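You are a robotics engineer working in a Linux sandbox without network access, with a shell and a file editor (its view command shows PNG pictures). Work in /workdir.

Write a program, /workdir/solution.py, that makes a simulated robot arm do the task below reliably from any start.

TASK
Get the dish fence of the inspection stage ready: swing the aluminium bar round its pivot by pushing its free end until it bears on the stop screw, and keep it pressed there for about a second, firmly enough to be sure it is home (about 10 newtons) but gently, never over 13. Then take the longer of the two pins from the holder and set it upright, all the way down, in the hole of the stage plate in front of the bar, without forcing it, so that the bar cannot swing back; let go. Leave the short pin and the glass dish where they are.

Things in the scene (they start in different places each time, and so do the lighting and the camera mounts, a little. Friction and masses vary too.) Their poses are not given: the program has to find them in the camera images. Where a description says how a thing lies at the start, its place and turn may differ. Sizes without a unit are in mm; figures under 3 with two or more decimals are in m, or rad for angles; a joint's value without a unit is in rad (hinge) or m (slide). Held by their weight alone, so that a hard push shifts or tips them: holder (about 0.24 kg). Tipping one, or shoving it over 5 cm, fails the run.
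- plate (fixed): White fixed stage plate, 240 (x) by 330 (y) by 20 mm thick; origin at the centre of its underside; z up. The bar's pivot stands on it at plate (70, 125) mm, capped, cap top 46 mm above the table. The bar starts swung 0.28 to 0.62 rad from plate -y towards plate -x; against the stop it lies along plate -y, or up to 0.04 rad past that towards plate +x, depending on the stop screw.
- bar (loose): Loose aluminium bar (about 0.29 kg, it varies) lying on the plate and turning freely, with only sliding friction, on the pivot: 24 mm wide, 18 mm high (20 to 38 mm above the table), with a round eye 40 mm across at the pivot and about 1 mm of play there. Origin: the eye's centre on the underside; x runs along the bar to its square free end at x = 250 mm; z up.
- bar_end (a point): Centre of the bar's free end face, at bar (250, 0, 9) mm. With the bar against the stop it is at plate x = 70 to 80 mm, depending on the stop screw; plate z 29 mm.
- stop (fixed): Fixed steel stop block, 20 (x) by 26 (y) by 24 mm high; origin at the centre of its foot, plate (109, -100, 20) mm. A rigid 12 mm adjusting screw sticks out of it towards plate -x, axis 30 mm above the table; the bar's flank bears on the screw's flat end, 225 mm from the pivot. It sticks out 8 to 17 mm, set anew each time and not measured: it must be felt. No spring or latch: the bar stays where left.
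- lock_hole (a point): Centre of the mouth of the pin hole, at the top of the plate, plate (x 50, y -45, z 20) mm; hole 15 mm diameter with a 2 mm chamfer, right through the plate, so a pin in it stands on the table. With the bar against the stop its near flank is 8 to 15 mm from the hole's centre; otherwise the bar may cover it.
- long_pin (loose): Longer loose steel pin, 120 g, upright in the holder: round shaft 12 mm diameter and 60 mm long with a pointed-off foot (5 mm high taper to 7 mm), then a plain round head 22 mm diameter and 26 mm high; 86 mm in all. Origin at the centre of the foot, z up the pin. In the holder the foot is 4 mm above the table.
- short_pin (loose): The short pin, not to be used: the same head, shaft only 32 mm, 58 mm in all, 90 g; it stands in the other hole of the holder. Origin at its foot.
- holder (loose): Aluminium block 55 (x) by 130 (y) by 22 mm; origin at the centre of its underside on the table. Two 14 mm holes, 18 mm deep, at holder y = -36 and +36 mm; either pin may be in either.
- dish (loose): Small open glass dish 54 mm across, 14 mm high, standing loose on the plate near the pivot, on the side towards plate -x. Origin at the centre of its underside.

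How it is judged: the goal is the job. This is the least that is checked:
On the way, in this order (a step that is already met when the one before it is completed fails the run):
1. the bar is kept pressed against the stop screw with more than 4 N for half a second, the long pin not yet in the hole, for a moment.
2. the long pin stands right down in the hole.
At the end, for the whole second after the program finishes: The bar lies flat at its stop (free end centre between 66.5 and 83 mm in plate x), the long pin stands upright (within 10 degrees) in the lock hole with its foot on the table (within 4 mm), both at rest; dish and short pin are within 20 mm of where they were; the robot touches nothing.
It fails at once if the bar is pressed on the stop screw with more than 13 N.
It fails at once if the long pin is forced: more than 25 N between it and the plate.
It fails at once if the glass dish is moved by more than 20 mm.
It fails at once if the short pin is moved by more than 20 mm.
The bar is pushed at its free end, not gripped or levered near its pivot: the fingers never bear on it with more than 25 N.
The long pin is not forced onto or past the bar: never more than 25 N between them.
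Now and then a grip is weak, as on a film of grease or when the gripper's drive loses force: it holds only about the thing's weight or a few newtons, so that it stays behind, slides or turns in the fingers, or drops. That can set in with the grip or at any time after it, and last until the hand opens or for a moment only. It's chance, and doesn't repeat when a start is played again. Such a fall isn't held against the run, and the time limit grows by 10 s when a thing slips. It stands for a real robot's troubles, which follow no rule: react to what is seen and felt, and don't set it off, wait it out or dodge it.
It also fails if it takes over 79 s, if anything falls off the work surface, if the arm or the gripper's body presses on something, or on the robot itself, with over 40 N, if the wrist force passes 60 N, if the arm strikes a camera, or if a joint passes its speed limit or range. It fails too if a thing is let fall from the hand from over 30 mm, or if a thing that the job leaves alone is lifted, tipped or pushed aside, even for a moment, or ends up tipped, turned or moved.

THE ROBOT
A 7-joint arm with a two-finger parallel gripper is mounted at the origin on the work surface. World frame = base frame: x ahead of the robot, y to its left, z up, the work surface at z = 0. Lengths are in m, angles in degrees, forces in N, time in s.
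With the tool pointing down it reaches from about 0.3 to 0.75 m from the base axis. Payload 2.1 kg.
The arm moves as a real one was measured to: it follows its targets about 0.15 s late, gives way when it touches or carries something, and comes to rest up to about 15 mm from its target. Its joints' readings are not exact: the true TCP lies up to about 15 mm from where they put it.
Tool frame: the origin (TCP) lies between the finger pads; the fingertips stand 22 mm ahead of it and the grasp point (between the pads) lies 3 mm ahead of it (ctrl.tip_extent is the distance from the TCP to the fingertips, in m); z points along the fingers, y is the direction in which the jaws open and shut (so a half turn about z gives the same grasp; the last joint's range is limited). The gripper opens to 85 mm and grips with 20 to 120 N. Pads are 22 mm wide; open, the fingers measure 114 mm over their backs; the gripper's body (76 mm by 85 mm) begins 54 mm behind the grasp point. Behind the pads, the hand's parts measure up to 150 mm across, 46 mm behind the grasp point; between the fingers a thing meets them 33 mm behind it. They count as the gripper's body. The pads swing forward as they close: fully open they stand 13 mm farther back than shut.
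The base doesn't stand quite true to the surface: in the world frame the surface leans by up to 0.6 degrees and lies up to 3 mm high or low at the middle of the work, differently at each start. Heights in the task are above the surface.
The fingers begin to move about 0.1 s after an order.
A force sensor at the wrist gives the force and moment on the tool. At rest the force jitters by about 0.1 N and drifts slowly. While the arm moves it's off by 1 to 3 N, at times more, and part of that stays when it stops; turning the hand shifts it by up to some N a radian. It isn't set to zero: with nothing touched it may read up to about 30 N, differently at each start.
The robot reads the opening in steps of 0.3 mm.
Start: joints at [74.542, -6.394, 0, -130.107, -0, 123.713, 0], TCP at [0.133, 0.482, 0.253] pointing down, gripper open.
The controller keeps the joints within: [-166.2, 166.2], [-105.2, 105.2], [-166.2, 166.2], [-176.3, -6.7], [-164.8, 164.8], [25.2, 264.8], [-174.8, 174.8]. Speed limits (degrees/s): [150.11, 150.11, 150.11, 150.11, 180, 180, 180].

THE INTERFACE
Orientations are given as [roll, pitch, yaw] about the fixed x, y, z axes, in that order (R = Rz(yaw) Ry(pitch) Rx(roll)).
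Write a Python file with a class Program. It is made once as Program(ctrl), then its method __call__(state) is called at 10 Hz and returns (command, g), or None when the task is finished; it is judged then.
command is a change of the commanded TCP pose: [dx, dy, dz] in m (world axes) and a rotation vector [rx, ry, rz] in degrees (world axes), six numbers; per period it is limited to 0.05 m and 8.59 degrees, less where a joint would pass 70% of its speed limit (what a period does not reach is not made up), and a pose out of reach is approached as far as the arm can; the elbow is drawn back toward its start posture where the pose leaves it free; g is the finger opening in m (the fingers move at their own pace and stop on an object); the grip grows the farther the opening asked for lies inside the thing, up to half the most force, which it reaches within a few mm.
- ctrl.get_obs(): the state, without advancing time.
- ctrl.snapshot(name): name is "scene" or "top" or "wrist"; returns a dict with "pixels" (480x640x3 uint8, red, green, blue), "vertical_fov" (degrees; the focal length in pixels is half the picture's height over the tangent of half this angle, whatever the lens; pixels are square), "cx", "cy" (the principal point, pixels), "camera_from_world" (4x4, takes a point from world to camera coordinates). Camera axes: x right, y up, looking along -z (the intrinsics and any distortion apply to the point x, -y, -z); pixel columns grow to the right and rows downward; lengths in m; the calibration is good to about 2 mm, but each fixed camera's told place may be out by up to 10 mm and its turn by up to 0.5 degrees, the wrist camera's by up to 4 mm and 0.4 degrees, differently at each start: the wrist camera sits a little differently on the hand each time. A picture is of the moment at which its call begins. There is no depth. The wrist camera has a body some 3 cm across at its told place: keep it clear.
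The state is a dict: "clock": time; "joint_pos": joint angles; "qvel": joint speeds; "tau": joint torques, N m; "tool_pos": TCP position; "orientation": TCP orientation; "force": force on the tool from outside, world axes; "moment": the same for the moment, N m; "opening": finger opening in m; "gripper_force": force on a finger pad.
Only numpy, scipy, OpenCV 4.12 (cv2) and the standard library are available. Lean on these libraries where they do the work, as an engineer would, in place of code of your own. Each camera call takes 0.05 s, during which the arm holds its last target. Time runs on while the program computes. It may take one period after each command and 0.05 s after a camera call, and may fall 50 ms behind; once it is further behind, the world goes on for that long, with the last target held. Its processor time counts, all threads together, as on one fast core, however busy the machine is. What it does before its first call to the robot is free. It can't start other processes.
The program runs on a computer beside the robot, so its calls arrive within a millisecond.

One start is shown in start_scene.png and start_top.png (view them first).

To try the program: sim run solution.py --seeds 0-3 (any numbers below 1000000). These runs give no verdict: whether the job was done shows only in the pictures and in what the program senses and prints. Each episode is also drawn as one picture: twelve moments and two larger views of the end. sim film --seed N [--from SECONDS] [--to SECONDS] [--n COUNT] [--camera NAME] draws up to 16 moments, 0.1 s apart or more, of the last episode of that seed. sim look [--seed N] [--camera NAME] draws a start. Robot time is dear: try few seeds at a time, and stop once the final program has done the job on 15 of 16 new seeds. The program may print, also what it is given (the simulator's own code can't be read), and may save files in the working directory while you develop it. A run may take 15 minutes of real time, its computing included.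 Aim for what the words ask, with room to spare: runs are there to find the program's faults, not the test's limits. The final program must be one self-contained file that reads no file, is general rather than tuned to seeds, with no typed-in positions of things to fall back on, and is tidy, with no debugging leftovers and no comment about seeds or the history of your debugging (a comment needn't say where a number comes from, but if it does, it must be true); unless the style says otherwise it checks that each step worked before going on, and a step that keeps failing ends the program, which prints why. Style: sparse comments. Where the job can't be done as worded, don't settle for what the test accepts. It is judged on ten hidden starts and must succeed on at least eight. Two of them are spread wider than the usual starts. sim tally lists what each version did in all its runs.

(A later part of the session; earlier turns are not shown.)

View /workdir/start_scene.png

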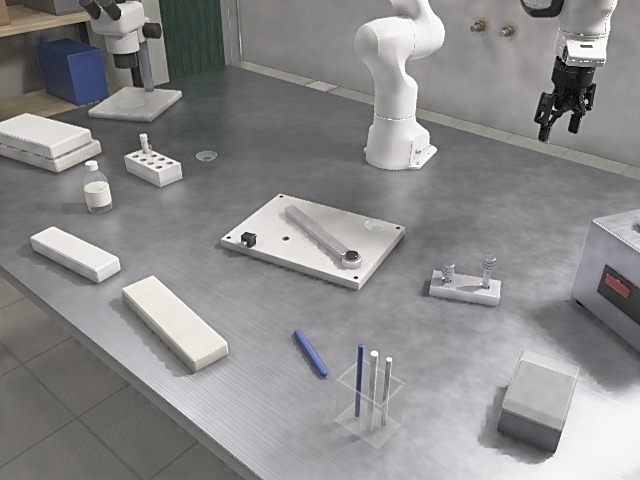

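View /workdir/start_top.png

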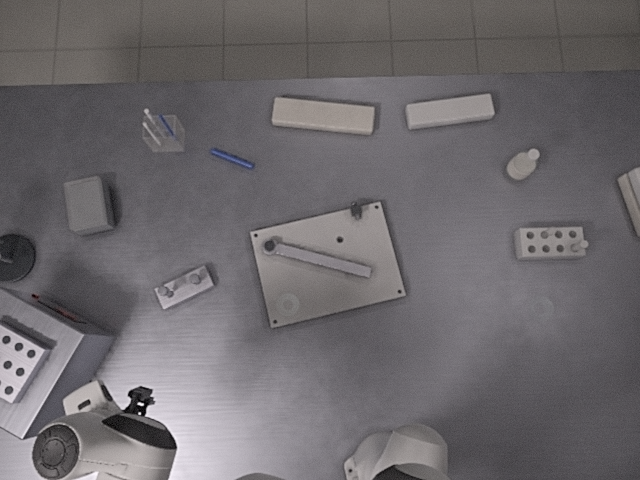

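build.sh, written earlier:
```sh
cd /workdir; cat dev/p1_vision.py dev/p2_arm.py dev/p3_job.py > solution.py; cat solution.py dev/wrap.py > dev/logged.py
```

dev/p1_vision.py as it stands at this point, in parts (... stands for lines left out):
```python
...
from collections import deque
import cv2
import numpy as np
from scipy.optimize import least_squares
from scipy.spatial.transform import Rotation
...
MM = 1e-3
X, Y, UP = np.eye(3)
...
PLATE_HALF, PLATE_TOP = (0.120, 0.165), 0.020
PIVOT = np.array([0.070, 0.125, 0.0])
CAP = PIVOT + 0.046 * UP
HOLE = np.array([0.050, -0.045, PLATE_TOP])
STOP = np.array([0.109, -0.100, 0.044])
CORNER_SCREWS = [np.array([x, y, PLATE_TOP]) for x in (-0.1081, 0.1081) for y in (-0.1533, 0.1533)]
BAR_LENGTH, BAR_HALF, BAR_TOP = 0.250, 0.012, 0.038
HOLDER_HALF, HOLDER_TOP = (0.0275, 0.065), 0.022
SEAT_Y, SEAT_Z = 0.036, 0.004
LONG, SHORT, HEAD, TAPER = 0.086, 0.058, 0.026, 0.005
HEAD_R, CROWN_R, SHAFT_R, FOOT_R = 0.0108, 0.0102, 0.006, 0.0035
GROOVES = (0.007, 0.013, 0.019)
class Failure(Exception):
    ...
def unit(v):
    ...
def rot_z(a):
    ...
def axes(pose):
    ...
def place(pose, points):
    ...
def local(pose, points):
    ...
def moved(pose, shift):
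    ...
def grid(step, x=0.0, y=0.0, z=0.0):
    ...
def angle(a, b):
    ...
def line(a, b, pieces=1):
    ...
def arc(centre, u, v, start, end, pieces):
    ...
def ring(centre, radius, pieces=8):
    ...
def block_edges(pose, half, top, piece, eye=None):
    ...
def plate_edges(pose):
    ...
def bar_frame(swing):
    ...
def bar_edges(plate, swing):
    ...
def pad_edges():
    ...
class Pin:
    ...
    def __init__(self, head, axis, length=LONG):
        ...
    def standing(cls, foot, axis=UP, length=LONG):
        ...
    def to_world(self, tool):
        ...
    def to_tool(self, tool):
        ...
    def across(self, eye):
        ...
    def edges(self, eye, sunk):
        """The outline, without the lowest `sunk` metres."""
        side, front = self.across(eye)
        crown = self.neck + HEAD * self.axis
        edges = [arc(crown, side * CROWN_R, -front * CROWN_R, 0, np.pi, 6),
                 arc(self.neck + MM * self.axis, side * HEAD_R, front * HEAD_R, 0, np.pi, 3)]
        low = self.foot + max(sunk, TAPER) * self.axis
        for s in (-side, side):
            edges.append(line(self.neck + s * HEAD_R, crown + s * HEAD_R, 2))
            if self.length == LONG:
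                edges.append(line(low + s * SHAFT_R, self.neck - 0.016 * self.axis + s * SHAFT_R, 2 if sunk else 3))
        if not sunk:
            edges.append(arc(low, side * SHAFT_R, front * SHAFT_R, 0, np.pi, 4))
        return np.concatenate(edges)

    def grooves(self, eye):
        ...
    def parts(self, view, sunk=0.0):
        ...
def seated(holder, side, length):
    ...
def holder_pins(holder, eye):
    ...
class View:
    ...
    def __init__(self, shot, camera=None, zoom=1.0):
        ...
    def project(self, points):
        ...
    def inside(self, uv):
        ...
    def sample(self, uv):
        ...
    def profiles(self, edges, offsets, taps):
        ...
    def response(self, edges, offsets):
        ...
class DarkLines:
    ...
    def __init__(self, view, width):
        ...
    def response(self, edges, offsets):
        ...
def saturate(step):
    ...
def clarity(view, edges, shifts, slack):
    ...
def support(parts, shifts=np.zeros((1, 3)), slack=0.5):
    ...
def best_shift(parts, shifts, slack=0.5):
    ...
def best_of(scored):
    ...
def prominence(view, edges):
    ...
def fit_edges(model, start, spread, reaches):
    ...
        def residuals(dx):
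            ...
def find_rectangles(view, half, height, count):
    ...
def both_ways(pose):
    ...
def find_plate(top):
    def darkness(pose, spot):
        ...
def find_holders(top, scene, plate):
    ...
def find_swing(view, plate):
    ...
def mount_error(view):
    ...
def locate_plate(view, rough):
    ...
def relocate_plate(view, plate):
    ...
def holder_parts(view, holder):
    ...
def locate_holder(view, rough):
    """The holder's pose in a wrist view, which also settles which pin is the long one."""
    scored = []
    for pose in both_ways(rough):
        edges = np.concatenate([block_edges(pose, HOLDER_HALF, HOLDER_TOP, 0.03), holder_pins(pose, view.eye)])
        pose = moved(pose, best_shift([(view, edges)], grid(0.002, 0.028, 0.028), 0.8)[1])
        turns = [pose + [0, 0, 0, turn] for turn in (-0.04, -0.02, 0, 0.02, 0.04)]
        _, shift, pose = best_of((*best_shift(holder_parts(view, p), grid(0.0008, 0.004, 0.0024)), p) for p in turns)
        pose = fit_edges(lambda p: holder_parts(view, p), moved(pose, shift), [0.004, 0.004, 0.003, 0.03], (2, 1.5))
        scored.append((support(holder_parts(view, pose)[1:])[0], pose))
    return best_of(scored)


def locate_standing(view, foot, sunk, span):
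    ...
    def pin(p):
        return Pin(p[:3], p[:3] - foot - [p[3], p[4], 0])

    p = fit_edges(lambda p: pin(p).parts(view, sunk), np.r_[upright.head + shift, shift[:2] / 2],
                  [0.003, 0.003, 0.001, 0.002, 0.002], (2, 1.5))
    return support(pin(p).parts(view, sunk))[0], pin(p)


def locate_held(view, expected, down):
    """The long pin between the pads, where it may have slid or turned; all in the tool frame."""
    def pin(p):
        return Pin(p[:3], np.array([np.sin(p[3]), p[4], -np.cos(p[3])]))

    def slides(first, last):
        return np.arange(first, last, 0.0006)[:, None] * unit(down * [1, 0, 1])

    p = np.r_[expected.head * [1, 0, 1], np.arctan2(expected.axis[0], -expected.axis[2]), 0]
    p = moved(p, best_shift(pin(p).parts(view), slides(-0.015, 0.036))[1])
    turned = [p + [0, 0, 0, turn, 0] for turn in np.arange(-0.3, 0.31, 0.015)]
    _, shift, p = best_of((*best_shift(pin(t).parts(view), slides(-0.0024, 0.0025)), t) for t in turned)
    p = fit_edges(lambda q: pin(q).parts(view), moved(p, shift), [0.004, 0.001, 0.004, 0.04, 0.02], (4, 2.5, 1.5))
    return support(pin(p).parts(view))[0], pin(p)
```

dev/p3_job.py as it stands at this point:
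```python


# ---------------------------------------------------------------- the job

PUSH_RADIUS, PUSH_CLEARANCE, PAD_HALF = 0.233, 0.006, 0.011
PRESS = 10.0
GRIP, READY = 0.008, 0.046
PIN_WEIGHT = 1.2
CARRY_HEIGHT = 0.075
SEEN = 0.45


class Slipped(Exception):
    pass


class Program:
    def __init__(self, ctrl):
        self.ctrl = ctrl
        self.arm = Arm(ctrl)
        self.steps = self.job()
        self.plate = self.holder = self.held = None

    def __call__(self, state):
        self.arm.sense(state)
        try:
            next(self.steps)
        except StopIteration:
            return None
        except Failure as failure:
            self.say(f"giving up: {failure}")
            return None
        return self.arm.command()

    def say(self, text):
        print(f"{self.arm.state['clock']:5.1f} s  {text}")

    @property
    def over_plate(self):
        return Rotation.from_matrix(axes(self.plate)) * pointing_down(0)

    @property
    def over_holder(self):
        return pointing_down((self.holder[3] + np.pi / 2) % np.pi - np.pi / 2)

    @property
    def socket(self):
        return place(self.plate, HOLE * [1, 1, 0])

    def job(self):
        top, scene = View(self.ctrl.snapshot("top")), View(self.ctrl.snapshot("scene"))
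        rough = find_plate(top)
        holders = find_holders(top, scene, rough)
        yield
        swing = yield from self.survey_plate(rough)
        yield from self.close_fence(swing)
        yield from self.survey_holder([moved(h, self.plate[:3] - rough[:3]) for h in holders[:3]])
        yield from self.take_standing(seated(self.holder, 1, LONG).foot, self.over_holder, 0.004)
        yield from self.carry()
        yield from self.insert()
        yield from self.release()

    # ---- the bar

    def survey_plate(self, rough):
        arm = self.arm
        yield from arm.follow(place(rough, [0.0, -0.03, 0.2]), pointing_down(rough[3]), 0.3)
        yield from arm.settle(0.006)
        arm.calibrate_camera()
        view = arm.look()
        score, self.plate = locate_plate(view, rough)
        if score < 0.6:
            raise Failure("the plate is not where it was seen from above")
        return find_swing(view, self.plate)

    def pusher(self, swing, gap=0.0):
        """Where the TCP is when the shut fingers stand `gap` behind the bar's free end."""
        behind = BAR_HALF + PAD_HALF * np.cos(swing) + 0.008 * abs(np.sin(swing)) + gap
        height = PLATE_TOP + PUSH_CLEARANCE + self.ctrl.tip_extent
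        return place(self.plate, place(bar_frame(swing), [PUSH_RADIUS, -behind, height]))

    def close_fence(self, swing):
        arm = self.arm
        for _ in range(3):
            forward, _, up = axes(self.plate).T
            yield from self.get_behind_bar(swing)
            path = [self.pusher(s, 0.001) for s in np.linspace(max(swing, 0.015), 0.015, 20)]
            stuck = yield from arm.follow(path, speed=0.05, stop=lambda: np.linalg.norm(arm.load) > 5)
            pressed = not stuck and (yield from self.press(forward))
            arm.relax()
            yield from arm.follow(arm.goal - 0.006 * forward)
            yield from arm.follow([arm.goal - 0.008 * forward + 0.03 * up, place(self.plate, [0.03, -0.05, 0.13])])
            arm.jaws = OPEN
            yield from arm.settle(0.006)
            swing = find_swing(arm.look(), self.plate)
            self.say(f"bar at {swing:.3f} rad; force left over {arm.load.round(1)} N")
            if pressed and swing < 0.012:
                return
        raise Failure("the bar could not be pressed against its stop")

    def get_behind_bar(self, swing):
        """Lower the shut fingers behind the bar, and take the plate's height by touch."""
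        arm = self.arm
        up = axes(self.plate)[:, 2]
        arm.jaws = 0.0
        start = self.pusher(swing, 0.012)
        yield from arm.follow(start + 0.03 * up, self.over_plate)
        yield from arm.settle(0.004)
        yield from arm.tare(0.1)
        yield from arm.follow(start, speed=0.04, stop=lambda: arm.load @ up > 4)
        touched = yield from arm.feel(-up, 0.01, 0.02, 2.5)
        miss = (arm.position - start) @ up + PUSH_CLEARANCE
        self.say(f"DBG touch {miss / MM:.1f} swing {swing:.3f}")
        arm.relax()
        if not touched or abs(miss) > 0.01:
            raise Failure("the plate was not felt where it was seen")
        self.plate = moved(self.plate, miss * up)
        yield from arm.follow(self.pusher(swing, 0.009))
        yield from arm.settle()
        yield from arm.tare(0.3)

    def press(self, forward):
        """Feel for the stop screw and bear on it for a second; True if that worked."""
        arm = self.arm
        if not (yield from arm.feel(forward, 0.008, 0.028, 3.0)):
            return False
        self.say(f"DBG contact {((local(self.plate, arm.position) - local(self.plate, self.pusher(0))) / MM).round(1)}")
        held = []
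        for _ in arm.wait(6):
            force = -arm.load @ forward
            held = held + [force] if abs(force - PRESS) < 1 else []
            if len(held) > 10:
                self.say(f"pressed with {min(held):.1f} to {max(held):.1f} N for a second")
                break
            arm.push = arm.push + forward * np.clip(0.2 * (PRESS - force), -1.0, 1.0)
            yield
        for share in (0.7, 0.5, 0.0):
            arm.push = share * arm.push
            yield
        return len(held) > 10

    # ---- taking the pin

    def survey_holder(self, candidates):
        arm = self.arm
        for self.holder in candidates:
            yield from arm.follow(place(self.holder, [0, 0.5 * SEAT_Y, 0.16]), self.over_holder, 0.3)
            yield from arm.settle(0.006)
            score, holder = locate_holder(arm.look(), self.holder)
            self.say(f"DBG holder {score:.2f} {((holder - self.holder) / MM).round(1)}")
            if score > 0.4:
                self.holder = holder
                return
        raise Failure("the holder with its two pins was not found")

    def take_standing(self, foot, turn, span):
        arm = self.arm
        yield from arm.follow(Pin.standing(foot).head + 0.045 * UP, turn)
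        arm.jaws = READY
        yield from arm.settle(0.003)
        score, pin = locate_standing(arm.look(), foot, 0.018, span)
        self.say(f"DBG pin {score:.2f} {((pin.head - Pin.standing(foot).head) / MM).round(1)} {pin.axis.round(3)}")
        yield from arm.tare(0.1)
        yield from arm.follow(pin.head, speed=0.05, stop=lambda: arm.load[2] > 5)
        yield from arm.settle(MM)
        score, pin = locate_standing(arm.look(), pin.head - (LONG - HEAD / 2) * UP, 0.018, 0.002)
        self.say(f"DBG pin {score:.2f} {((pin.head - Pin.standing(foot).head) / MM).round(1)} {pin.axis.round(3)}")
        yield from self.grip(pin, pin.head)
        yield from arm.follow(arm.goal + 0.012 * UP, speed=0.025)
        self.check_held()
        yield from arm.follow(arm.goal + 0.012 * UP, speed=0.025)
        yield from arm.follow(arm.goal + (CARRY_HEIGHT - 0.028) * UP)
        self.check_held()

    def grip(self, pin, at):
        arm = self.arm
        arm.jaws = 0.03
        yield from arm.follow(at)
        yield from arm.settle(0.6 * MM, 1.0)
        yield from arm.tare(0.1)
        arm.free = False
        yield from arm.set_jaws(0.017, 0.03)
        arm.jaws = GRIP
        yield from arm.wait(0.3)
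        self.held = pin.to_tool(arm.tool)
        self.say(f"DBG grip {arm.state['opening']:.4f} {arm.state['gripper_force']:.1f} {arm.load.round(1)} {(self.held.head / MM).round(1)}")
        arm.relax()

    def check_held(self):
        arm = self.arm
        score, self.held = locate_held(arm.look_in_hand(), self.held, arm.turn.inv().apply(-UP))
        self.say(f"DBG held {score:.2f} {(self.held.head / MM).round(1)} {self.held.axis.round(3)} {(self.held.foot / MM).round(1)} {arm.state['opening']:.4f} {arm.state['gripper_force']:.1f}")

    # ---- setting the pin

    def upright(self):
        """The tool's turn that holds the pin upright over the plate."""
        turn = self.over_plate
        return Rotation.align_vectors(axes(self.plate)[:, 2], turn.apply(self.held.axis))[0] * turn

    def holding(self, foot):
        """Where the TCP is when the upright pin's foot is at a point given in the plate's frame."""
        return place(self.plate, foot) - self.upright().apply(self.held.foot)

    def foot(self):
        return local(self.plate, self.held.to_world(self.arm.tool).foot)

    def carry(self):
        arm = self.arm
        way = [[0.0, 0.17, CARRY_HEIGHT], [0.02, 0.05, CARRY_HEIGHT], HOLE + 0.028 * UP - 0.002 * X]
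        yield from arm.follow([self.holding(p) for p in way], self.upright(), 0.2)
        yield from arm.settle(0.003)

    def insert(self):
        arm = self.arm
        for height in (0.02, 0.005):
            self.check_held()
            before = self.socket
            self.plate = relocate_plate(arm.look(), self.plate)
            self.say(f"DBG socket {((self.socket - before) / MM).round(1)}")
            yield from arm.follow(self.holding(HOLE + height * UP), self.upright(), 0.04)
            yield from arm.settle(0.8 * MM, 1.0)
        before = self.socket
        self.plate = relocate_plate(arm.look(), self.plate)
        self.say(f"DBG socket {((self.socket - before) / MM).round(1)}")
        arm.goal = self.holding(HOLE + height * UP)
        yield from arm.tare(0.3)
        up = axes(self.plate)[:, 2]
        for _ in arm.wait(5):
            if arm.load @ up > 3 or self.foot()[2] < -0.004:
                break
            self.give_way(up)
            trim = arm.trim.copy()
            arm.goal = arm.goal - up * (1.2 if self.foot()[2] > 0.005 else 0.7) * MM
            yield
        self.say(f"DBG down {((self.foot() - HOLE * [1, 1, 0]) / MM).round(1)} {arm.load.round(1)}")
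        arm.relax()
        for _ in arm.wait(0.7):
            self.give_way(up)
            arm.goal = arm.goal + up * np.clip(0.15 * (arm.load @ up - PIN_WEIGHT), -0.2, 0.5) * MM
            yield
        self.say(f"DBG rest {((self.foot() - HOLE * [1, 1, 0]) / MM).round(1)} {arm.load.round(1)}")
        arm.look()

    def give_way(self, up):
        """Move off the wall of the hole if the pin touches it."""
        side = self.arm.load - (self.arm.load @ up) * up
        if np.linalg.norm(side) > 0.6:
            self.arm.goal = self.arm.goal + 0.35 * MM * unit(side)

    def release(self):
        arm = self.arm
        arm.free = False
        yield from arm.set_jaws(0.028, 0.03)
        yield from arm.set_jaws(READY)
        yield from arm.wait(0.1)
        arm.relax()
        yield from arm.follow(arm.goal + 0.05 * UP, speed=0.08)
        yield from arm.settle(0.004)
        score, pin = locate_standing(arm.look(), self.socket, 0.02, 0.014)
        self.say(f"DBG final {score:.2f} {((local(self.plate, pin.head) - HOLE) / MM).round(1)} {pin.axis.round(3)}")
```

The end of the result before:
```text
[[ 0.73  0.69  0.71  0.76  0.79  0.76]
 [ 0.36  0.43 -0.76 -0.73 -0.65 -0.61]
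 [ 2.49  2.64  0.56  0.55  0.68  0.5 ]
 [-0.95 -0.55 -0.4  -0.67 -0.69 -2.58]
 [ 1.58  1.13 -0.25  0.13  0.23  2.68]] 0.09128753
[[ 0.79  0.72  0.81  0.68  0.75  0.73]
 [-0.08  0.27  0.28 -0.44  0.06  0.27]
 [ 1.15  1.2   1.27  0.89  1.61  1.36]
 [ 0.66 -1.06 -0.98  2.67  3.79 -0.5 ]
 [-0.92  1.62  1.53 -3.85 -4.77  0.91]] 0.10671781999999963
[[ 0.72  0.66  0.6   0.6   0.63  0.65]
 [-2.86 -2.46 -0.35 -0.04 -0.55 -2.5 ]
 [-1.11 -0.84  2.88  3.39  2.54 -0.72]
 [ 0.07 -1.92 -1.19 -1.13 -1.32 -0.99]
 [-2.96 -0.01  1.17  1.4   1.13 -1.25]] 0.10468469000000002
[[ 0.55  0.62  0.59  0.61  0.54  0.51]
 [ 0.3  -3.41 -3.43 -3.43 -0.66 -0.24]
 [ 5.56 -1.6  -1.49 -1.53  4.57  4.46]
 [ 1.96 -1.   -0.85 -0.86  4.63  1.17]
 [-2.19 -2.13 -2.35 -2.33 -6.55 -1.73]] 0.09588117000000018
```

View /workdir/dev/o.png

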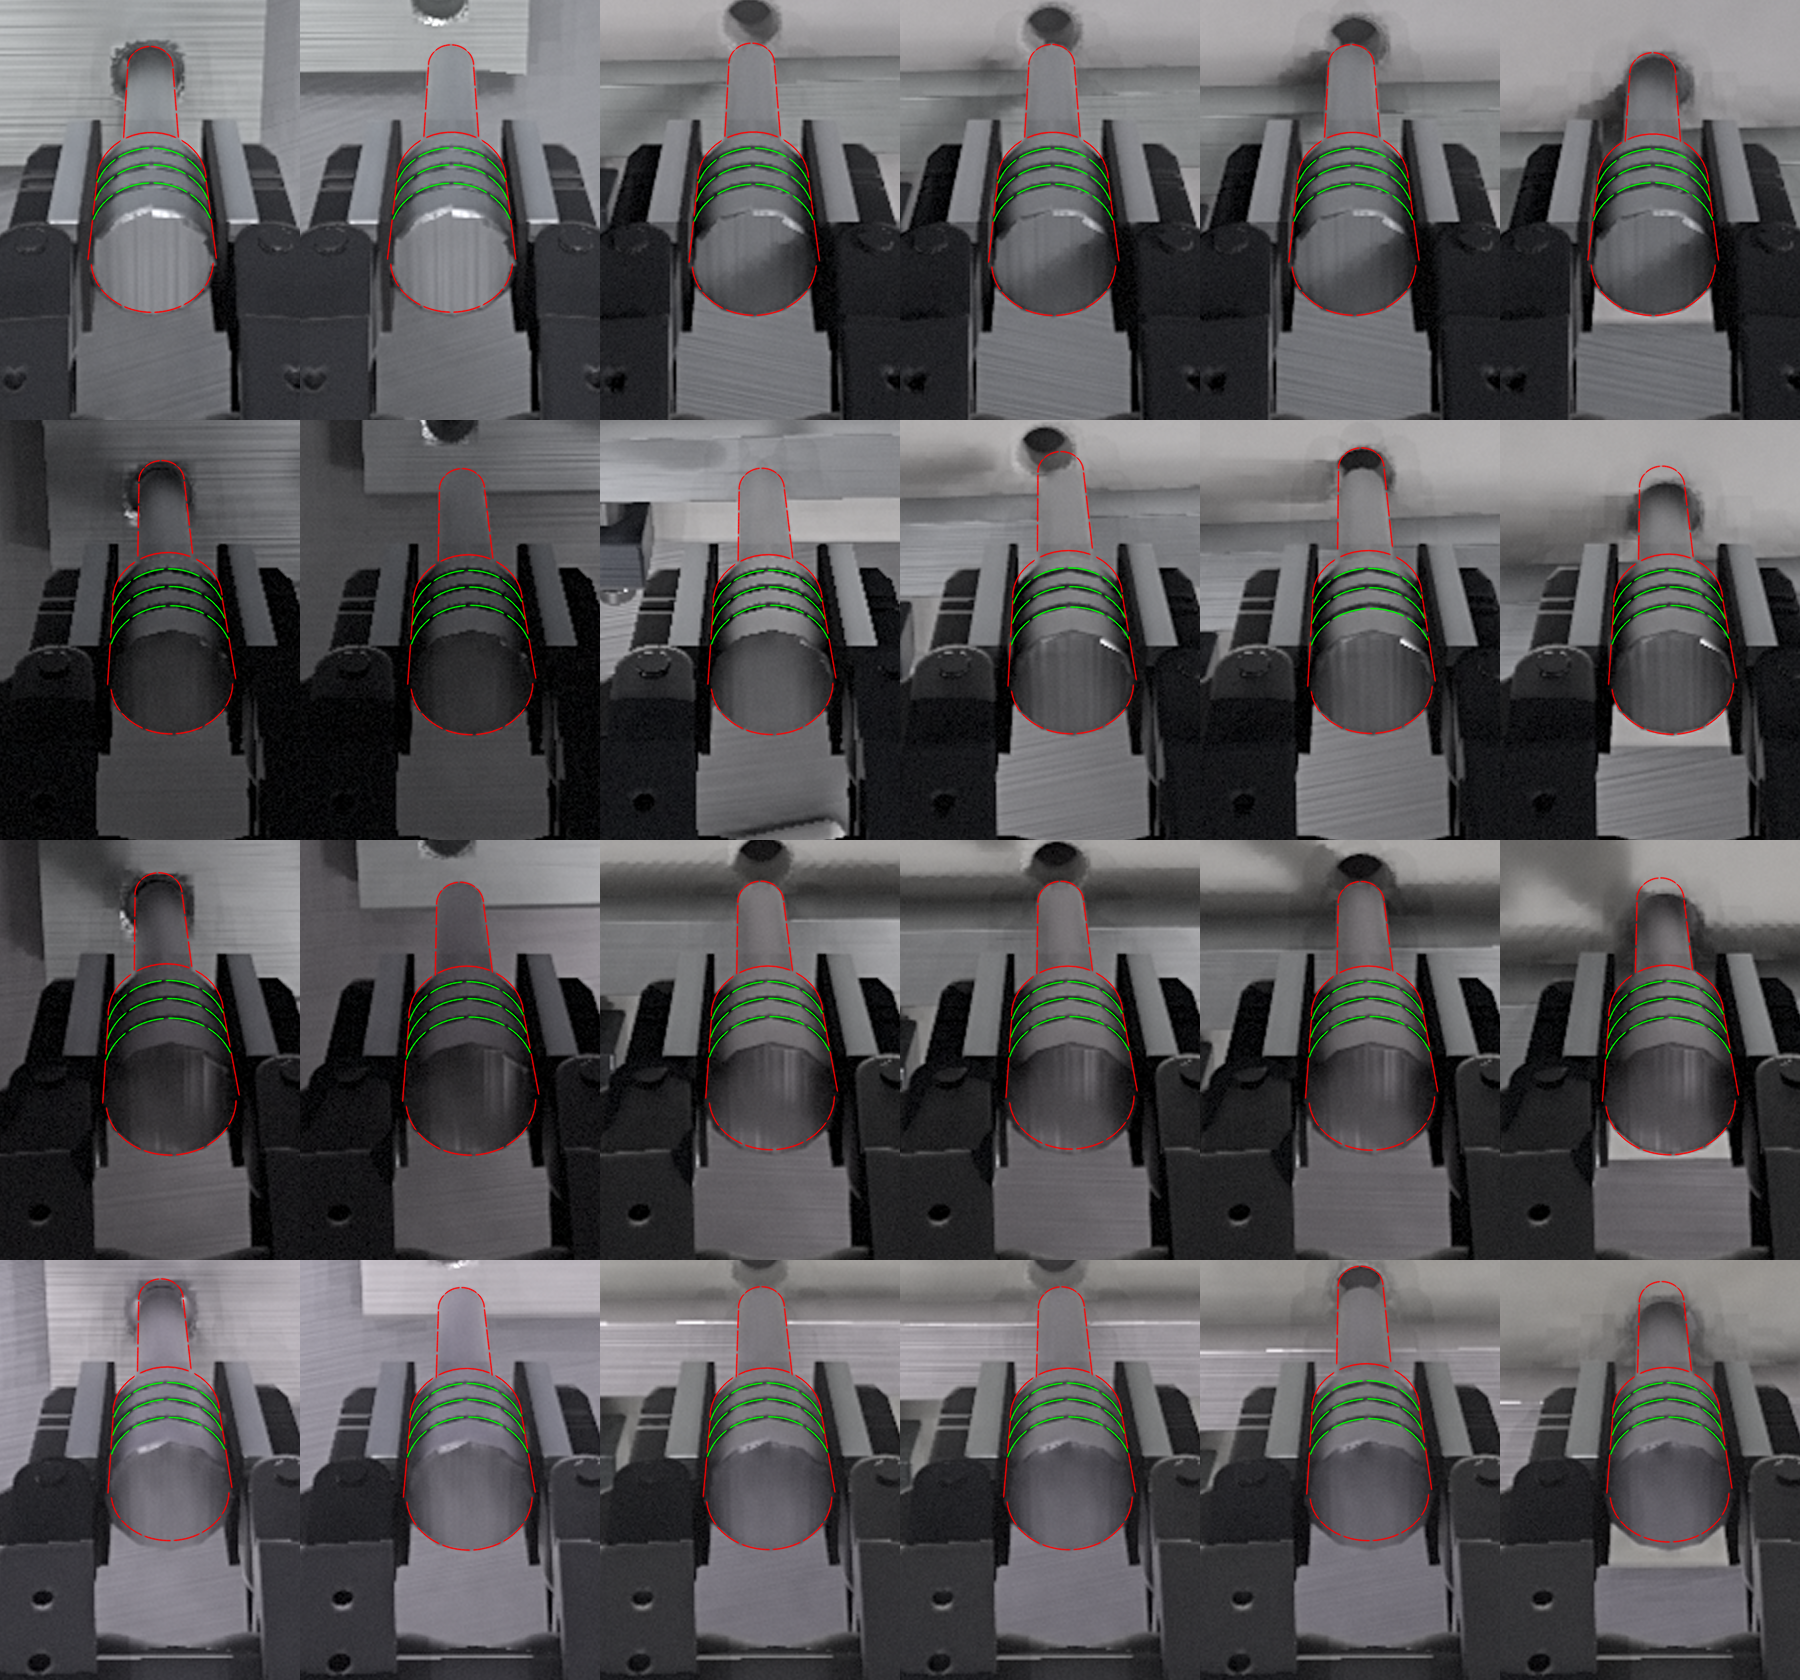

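```bash
cd /workdir/dev; python3 - <<'E'
s=open('p1_vision.py').read()
a=s.index('def locate_held')
s=s[:a]+'''def along(direction, first, last, step):
    return np.arange(first, last + step / 2, step)[:, None] * unit(direction)


def track_held(view, pin, down):
    """Follow the held pin if it has slid along `down`; all in the tool frame."""
    head = pin.parts(view, LONG - HEAD)
    score, shift = best_shift(head, along(down * [1, 0, 1], -0.018, 0.036, 0.0006))
    return score, Pin(pin.head + shift, pin.axis)


def locate_held(view, expected):
    """The pose of the pin between the pads, where it may have turned; all in the tool frame."""
    def pin(p):
        return Pin(p[:3], np.array([np.sin(p[3]), p[4], -np.cos(p[3])]))

    def search(poses, shifts):
        _, shift, p = best_of((*best_shift(pin(p).parts(view), shifts), p) for p in poses)
        return moved(p, shift)

    p = np.r_[expected.head * [1, 0, 1], np.arctan2(expected.axis[0], -expected.axis[2]), 0]
    ray = (expected.head - view.eye) * [1, 0, 1]
    across = along(np.cross(ray, Y), -0.002, 0.002, 0.0004)
    p = search([p + [0, 0, 0, turn, 0] for turn in np.arange(-0.36, 0.37, 0.018)], across)
    p = search([moved(p, depth) + [0, 0, 0, turn, 0] for depth in along(ray, -0.006, 0.006, 0.002)
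                for turn in (-0.02, -0.01, 0, 0.01, 0.02)], across[2:-2])
    p = fit_edges(lambda q: pin(q).parts(view), p, [0.003, 0.001, 0.003, 0.04, 0.02], (2.5, 1.5))
    return support(pin(p).parts(view))[0], pin(p)
'''
s=s.replace('''            if self.length == LONG:
                edges.append(line(low''','''            if self.length - sunk > 0.05:
                edges.append(line(low''')
s=s.replace('''        pose = fit_edges(lambda p: holder_parts(view, p), moved(pose, shift), [0.004, 0.004, 0.003, 0.03], (2, 1.5))
''','''        ray = pose[:3] + 0.05 * UP - view.eye
        pose = moved(pose, shift)
        pose = moved(pose, best_shift(holder_parts(view, pose), along(ray, -0.012, 0.012, 0.001))[1])
        pose = fit_edges(lambda p: holder_parts(view, p), pose, [0.006, 0.006, 0.006, 0.03], (2, 1.5))
''')
open('p1_vision.py','w').write(s)

s=open('p3_job.py').read()
s=s.replace('''        yield from self.take_standing(seated(self.holder, 1, LONG).foot, self.over_holder, 0.004)
        yield from self.carry()
        yield from self.insert()
        yield from self.release()
''','''        try:
            yield from self.take_standing(seated(self.holder, 1, LONG).foot, self.over_holder, 0.004)
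            yield from self.carry()
            yield from self.insert()
            yield from self.release()
        except Slipped:
            self.say("SLIPPED")
            self.arm.relax()
            self.arm.look()
            yield from self.arm.wait(0.5)
            self.arm.jaws = OPEN
            yield from self.arm.follow(self.arm.goal * [1, 1, 0] + 0.22 * UP)
            for _ in range(3):
                yield from self.arm.wait(0.5)
                self.arm.look()
''')
a=s.index('    def check_held');b=s.index('    # ---- setting')
s=s[:a]+'''    def empty(self):
        return self.arm.state["opening"] < 0.017

    def check_held(self):
        """How far the pin has slid in the fingers."""
        arm = self.arm
        score, pin = track_held(arm.look_in_hand(), self.held, arm.turn.inv().apply(-UP))
        slide = np.linalg.norm(pin.head - self.held.head)
        self.say(f"DBG track {score:.2f} {slide / MM:.1f} {arm.state['opening']:.4f} {arm.state['gripper_force']:.1f}")
        if self.empty():
            raise Slipped
        if slide > 1.5 * MM:
            self.held = pin
        return slide

'''+s[b:]
a=s.index('    def carry');b=s.index('        before = self.socket\n        self.plate = relocate_plate(arm.look(), self.plate)\n        self.say(f"DBG socket {((self.socket - before) / MM).round(1)}")\n        arm.goal')
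s=s[:a]+'''    def carry(self):
        arm = self.arm
        way = [[0.0, 0.17, CARRY_HEIGHT], [0.01, 0.03, CARRY_HEIGHT], [0.01, HOLE[1], 0.055]]
        yield from arm.follow([self.holding(p) for p in way], self.upright(), 0.2, self.empty)
        yield from arm.wait(0.2)
        self.check_held()
        score, self.held = locate_held(arm.look_in_hand(), self.held)
        self.say(f"DBG held {score:.2f} {(self.held.head / MM).round(1)} {self.held.axis.round(3)} {(self.held.foot / MM).round(1)}")

    def insert(self):
        arm = self.arm
        for height, back in ((0.018, 0.003), (0.005, 0.0)):
            yield from arm.follow(self.holding(HOLE + height * UP - back * X), self.upright(), 0.06)
            yield from arm.settle(0.8 * MM + back, 1.0)
            self.check_held()
            if back:
                before = self.socket
                self.plate = relocate_plate(arm.look(), self.plate)
                self.say(f"DBG socket {((self.socket - before) / MM).round(1)}")
'''+s[b:]
open('p3_job.py','w').write(s)
E
sh build.sh; cd ..; sim run dev/logged.py --seeds 5-14 > dev/out.txt; grep -v drawn dev/out.txt | sed 's/peaks.*limit)//; s/  */ /g; s/DBG//' | grep -v printed
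```

```text
seed 5: ran (38.17 s, 1.47 s of it while the program computed)
 : {'wrist_N': 9.87, 'joint_speed': 0.23}
 ID 68a84
 7.6 s  touch 1.5 swing 0.478
 12.7 s  contact [ 4.6 0.8 -0.2]
 14.7 s pressed with 9.2 to 10.0 N for a second
 16.8 s bar at -0.026 rad; force left over [-0.4 -0.3 0.1] N
 19.1 s  holder 0.47 [ 1. 6.2 -1.1 23.7]
 20.7 s  pin 0.52 [-0.1 0.7 -0. ] [-0.001 -0.004 1. ]
 22.2 s  pin 0.71 [-1. 2.2 0.1] [0.005 0.011 1. ]
 23.8 s  grip 0.0214 15.2 [ 0. -0.1 0.2] [-0.4 -0.3 -0.3]
 24.3 s  track 0.61 0.6 0.0214 15.2
 25.4 s  track 0.67 1.2 0.0214 15.2
 28.0 s  track 0.74 1.2 0.0214 15.2
 28.0 s  held 0.77 [-2.8 0. -5.4] [-0.021 0.001 -1. ] [-1.3 -0.1 67.5]
 29.2 s  track 0.81 0.0 0.0214 15.2
 29.2 s  socket [-1.7 1.7 -0. ]
 30.6 s  track 0.81 0.0 0.0214 15.2
 30.6 s  socket [-0.4 0.7 0.2]
 34.1 s  down [ 0.9 -0.4 -3.5] [-0.1 0.2 3.1]
 34.8 s  rest [ 0.4 -0.3 -4.9] [-0. -0.3 0.1]
 36.7 s  final 0.61 [-0.8 -1.8 54.1] [-0.007 0.015 1. ]
seed 6: ran (38.73 s, 1.43 s of it while the program computed)
 : {'wrist_N': 10.28, 'joint_speed': 0.28}
 ID 3ceba
 8.0 s  touch 0.8 swing 0.619
 13.0 s  contact [ 0.2 -0. 0.2]
 14.9 s pressed with 9.3 to 10.0 N for a second
 17.0 s bar at -0.005 rad; force left over [-0. -0.4 -0.3] N
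 19.4 s  holder 0.51 [ 9.8 7.6 0.1 11. ]
 21.0 s  pin 0.59 [-1.9 0.9 1.3] [-0.01 0.011 1. ]
 22.7 s  pin 0.83 [-3.6 2. 2.4] [-0.011 0.008 1. ]
 24.8 s  grip 0.0207 58.6 [-0.1 0.2 0.4] [-0.9 -0.2 -0.1]
 25.3 s  track 0.82 0.6 0.0203 58.6
 26.5 s  track 0.83 0.0 0.0203 58.6
 29.0 s  track 0.86 0.0 0.0203 58.6
 29.0 s  held 0.79 [-0.3 -0. 0.8] [-0.01 -0.003 -1. ] [ 0.4 0.2 73.7]
 30.1 s  track 0.85 0.6 0.0203 58.6
 30.1 s  socket [-0.1 1.3 -0. ]
 31.4 s  track 0.86 0.6 0.0203 58.6
 31.4 s  socket [-0.2 0.3 -0.1]
 34.6 s  down [ 0.5 0.4 -0.1] [0.2 0.3 3.5]
 35.3 s  rest [ 0.7 0.6 -0. ] [0.1 0. 0.9]
 37.3 s  final 0.62 [-0.2 -1.2 53.1] [0.004 0.024 1. ]
seed 7: ran (36.94 s, 1.34 s of it while the program computed)
 : {'wrist_N': 10.16, 'joint_speed': 0.27}
 ID 6c9b3
 7.1 s  touch 1.0 swing 0.535
 11.7 s  contact [-3.4 0.2 -0.5]
 13.6 s pressed with 9.1 to 10.0 N for a second
 15.3 s bar at 0.007 rad; force left over [ 0.2 -0.3 0.3] N
 17.5 s  holder 0.57 [ 8.3 5.5 2.9 -15.8]
 19.0 s  pin 0.58 [-0.1 0.2 -0. ] [ 0.001 -0.004 1. ]
 21.1 s  pin 0.42 [-0.2 1.2 -0.2] [0.004 0.003 1. ]
 23.2 s  grip 0.0203 58.5 [-0.3 -0.3 3.3] [-0.2 0.2 0.9]
 23.7 s  track 0.67 5.4 0.0203 58.6
 24.8 s  track 0.66 0.0 0.0203 58.6
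 27.2 s  track 0.63 0.0 0.0203 58.7
 27.2 s  held 0.66 [-2.4 -0.1 3.3] [-0.031 -0.004 -1. ] [-0.2 0.2 76.2]
 28.4 s  track 0.68 0.0 0.0203 58.6
 28.4 s  socket [-1.7 0.7 -1.5]
 29.5 s  track 0.68 0.0 0.0203 58.6
 29.5 s  socket [-0.2 0.5 0.1]
 32.9 s  down [ 0.4 0.2 -1.9] [-0.2 -0. 3.6]
 33.6 s  rest [ 0.5 0.4 -1.8] [0.3 0.1 1. ]
 35.5 s  final 0.62 [-0.1 -1.5 53.2] [-0.009 0.009 1. ]
seed 8: ran (36.89 s, 1.39 s of it while the program computed)
 : {'wrist_N': 10.13, 'joint_speed': 0.22}
 ID 72440
 7.5 s  touch 0.9 swing 0.559
 13.2 s  contact [ 5.5 0.5 -0.2]
 15.1 s pressed with 9.3 to 10.0 N for a second
 17.1 s bar at -0.029 rad; force left over [0.1 0.2 0.1] N
 19.4 s  holder 0.56 [ 3.3 3.1 -1.7 7.5]
 20.8 s  pin 0.60 [-0.8 0.9 -0.8] [-0.005 0.002 1. ]
 22.3 s  pin 0.83 [-1.2 2.5 -1.2] [0.004 0.011 1. ]
 23.9 s  grip 0.0207 58.5 [-0.1 -0. 0.7] [-0.5 -0.2 0.4]
 24.4 s  track 0.78 1.2 0.0207 58.5
 25.5 s  track 0.81 0.6 0.0207 58.5
 27.5 s  track 0.89 0.6 0.0207 58.5
 27.5 s  held 0.86 [-2.7 -0. -4.1] [-0.018 -0.002 -1. ] [-1.4 0.2 68.9]
 28.7 s  track 0.90 0.6 0.0207 58.5
 28.7 s  socket [-0.7 0.8 -0.1]
 29.7 s  track 0.91 2.4 0.0207 58.6
 29.7 s  socket [-0.3 0.4 0.2]
 32.8 s  down [0.9 0.6 0.7] [-0.5 0. 3.4]
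 33.5 s  rest [0.8 0.6 0.9] [-0.1 0. 0.5]
 35.4 s  final 0.73 [ 0.1 -0.2 55.1] [-0.015 0.022 1. ]
seed 9: ran (40.28 s, 1.48 s of it while the program computed)
 : {'wrist_N': 10.18, 'joint_speed': 0.34}
 ID 1af1e
 8.2 s  touch -0.5 swing 0.619
 14.4 s  contact [ 8. 0.1 -0.1]
 16.4 s pressed with 9.2 to 10.0 N for a second
 18.6 s bar at -0.044 rad; force left over [0.1 0.1 0.1] N
 21.0 s  holder 0.50 [ 8.2 6.2 -2.1 15.7]
 22.5 s  pin 0.59 [-0.6 0.9 1.6] [-0. 0.007 1. ]
 24.0 s  pin 0.86 [-1.4 2.3 2.1] [-0. 0.012 1. ]
 26.2 s  grip 0.0217 7.8 [ 0.1 -0. -0.7] [-0.8 0.3 0. ]
 26.7 s  track 0.71 2.4 0.0203 58.9
 27.8 s  track 0.68 0.0 0.0203 59.0
 30.6 s  track 0.69 0.0 0.0203 59.2
 30.6 s  held 0.69 [-0.7 -0. 2. ] [-0.006 0. -1. ] [-0.3 -0.1 75. ]
 31.8 s  track 0.69 0.0 0.0203 59.2
 31.8 s  socket [0.7 1.2 1.3]
 33.2 s  track 0.70 0.0 0.0203 59.2
 33.2 s  socket [-0.9 0.7 1.5]
 36.2 s  down [-0.4 0.5 -1.4] [-0.4 0.7 4.6]
 36.9 s  rest [ 0.2 0.6 -1.4] [0. 0.2 1. ]
 38.8 s  final 0.62 [-1.4 -0.9 52.7] [-0.01 0.018 1. ]
seed 10: ran (37.03 s, 1.33 s of it while the program computed)
 : {'wrist_N': 10.25, 'joint_speed': 0.32}
 ID ee38d
 7.9 s  touch 0.5 swing 0.427
 12.5 s  contact [ 2.4 0.3 -0.3]
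 14.4 s pressed with 9.1 to 10.0 N for a second
 16.5 s bar at -0.017 rad; force left over [0.3 0.1 0. ] N
 19.0 s  holder 0.48 [ 7.1 7.3 1.2 17.5]
 20.6 s  pin 0.63 [-1.6 1.2 3.5] [-0.015 0.014 1. ]
 22.1 s  pin 0.82 [-2.6 2.3 3.3] [-0.01 0.011 1. ]
 23.4 s  grip 0.0203 58.7 [-0.3 0.3 1.3] [-0.4 -0.8 -0.2]
 23.9 s  track 0.86 0.6 0.0203 58.6
 25.1 s  track 0.84 0.6 0.0203 58.6
 28.1 s  track 0.89 0.0 0.0203 58.6
 28.1 s  held 0.86 [-1.7 -0.5 -2.6] [-0.021 -0.006 -1. ] [-0.2 -0.1 70.4]
 29.2 s  track 0.84 0.6 0.0203 58.6
 29.2 s  socket [-0.6 1.4 0.2]
 30.6 s  track 0.84 0.6 0.0203 58.6
 30.6 s  socket [ 0.3 0.2 -0.1]
 33.0 s  down [0. 0.3 3.7] [-0.9 0.1 6.1]
 33.6 s  rest [-1.1 0.3 3.8] [0.3 0. 0.6]
 35.6 s  final 0.56 [-0.4 -0.1 53.3] [0.006 0.003 1. ]
seed 11: ran (45.77 s, 1.42 s of it while the program computed)
 : {'wrist_N': 11.48, 'joint_speed': 0.34}
 ID f4f81
 7.5 s  touch 1.6 swing 0.400
 11.6 s  contact [-3.4 -0.6 -0.9]
 13.4 s pressed with 9.2 to 10.3 N for a second
 15.6 s bar at 0.013 rad; force left over [0. 0.3 0. ] N
 18.9 s  touch -0.2 swing 0.013
 21.0 s  contact [-3.5 0.3 -0.1]
 22.9 s pressed with 9.0 to 9.9 N for a second
 25.0 s bar at 0.010 rad; force left over [ 0.1 -0. -0.2] N
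 27.6 s  holder 0.50 [ 5.6 8.9 -6. 17.2]
 29.1 s  pin 0.51 [-0.6 0.2 0.1] [-0.007 0.003 1. ]
 30.7 s  pin 0.68 [-1.1 1.9 0.2] [0.003 0.025 1. ]
 32.1 s  grip 0.0207 58.4 [-0.2 0. 2.9] [-0.3 -1.5 0.1]
 32.6 s  track 0.53 0.6 0.0207 58.6
 33.8 s  track 0.51 0.6 0.0207 58.6
 36.0 s  track 0.51 0.6 0.0207 58.6
 36.0 s  held 0.77 [-4. 0.1 -6.4] [-0.014 0.008 -1. ] [-2.9 -0.5 66.6]
 37.4 s  track 0.75 0.0 0.0207 58.6
 37.4 s  socket [-1.4 0.9 -0. ]
 38.8 s  track 0.77 0.0 0.0207 58.6
 38.8 s  socket [0.1 0.2 0. ]
 41.6 s  down [0.2 0.1 1.7] [-0.6 -0. 3.3]
 42.4 s  rest [0.6 0.3 1.7] [-0.1 0. 1. ]
 44.3 s  final 0.59 [ 0.7 -1.3 53.3] [-0.006 0.003 1. ]
seed 12: ran (37.78 s, 1.27 s of it while the program computed)
 : {'wrist_N': 10.05, 'joint_speed': 0.27}
 ID 16383
 7.9 s  touch -1.8 swing 0.592
 12.8 s  contact [-2.3 0.2 -0.5]
 14.6 s pressed with 9.0 to 10.1 N for a second
 16.5 s bar at -0.002 rad; force left over [-0. 0.2 -0.1] N
 18.9 s  holder 0.44 [ 4.4 6.3 -0.4 -8.8]
 20.3 s  pin 0.63 [-1. 1. -0.5] [-0.027 0.02 0.999]
 22.0 s  pin 0.86 [-1.6 2.7 -1.5] [-0.01 0.012 1. ]
 24.2 s  grip 0.0207 58.5 [ 0.4 0.2 -0.1] [ 0.2 -0.3 0.5]
 24.7 s  track 0.83 0.6 0.0207 58.6
 25.8 s  track 0.87 0.6 0.0207 58.6
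 28.3 s  track 0.80 0.6 0.0203 58.6
 28.3 s  held 0.75 [ 1.2 -0.1 1.1] [-0.025 -0.018 -1. ] [ 3. 1.2 74. ]
 29.4 s  track 0.86 0.6 0.0203 58.6
 29.4 s  socket [1.3 0.3 0. ]
 30.7 s  track 0.86 0.0 0.0203 58.6
 30.7 s  socket [-0.3 0.1 -0.2]
 33.7 s  down [-0.4 2.1 -0.6] [-1.2 0.4 3.4]
 34.4 s  rest [-0.7 2.1 -0.5] [0. 0.2 0.7]
 36.3 s  final 0.63 [-2.2 1.9 53.1] [-0.008 0.033 0.999]
seed 13: ran (36.55 s, 1.35 s of it while the program computed)
 : {'wrist_N': 10.4, 'joint_speed': 0.24}
 ID 6c641
 7.2 s  touch 0.6 swing 0.595
 12.2 s  contact [-2.5 0.3 -0.4]
 14.1 s pressed with 9.1 to 10.1 N for a second
 15.9 s bar at 0.004 rad; force left over [-0.1 0. 0.1] N
 18.3 s  holder 0.58 [5.4 4.2 0.9 6.5]
 19.8 s  pin 0.63 [-1.8 0.7 1.5] [-0.018 0.006 1. ]
 21.4 s  pin 0.88 [-2.8 1.6 1.4] [-0.003 0.014 1. ]
 22.9 s  grip 0.0207 58.6 [-0.3 0.2 0.7] [-0.1 -0.5 -0.3]
 23.4 s  track 0.68 0.0 0.0207 58.6
 24.5 s  track 0.74 0.6 0.0207 58.6
 27.1 s  track 0.73 0.6 0.0207 58.6
 27.1 s  held 0.75 [ 0.5 -0.1 0.2] [-0.007 -0.001 -1. ] [ 1.1 -0. 73.2]
 28.1 s  track 0.81 0.6 0.0207 58.6
 28.1 s  socket [-1.3 1.7 -0.1]
 29.2 s  track 0.79 0.0 0.0207 58.6
 29.2 s  socket [-0.1 0.4 0. ]
 32.5 s  down [ 0.5 0.1 -0.7] [-0. -0. 3.5]
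 33.1 s  rest [ 0.6 0.3 -0.6] [0.1 0.1 1. ]
 35.1 s  final 0.63 [ 0.3 -1.3 53. ] [-0. 0.014 1. ]
seed 14: ran (37.01 s, 1.81 s of it while the program computed)
 : {'wrist_N': 10.22, 'joint_speed': 0.23}
 ID ee8ef
 8.3 s  touch -0.3 swing 0.403
 12.9 s  contact [2.9 0.2 0.1]
 14.8 s pressed with 9.3 to 9.9 N for a second
 16.9 s bar at -0.017 rad; force left over [-0.1 -0.5 0.2] N
 19.0 s  holder 0.53 [ 6. 7.7 -6.8 9.3]
 20.6 s  pin 0.58 [-0.8 0.9 0.4] [-0.004 -0.005 1. ]
 22.2 s  pin 0.76 [-0.8 3. 0.3] [0.007 0.029 1. ]
 24.1 s  grip 0.0207 58.5 [-0.2 -0.1 1.2] [-0.4 -1.1 0.5]
 24.6 s  track 0.53 1.2 0.0207 58.6
 25.8 s  track 0.55 1.2 0.0207 58.6
 27.6 s  track 0.60 1.2 0.0207 58.6
 27.6 s  held 0.77 [-3.6 -0.1 -5.6] [-0.013 -0.006 -1. ] [-2.6 0.3 67.4]
 28.8 s  track 0.80 0.6 0.0207 58.6
 28.8 s  socket [-0.3 1.5 0.2]
 29.8 s  track 0.78 0.6 0.0207 58.6
 29.8 s  socket [0.1 0.1 0. ]
 32.9 s  down [ 0.5 -0.2 0.4] [-0.7 0.1 3.9]
 33.6 s  rest [ 0.6 -0. 0.5] [0. 0.1 0.9]
 35.6 s  final 0.60 [ 0.1 -2. 53.5] [-0.006 0.023 1. ]
10 run
```

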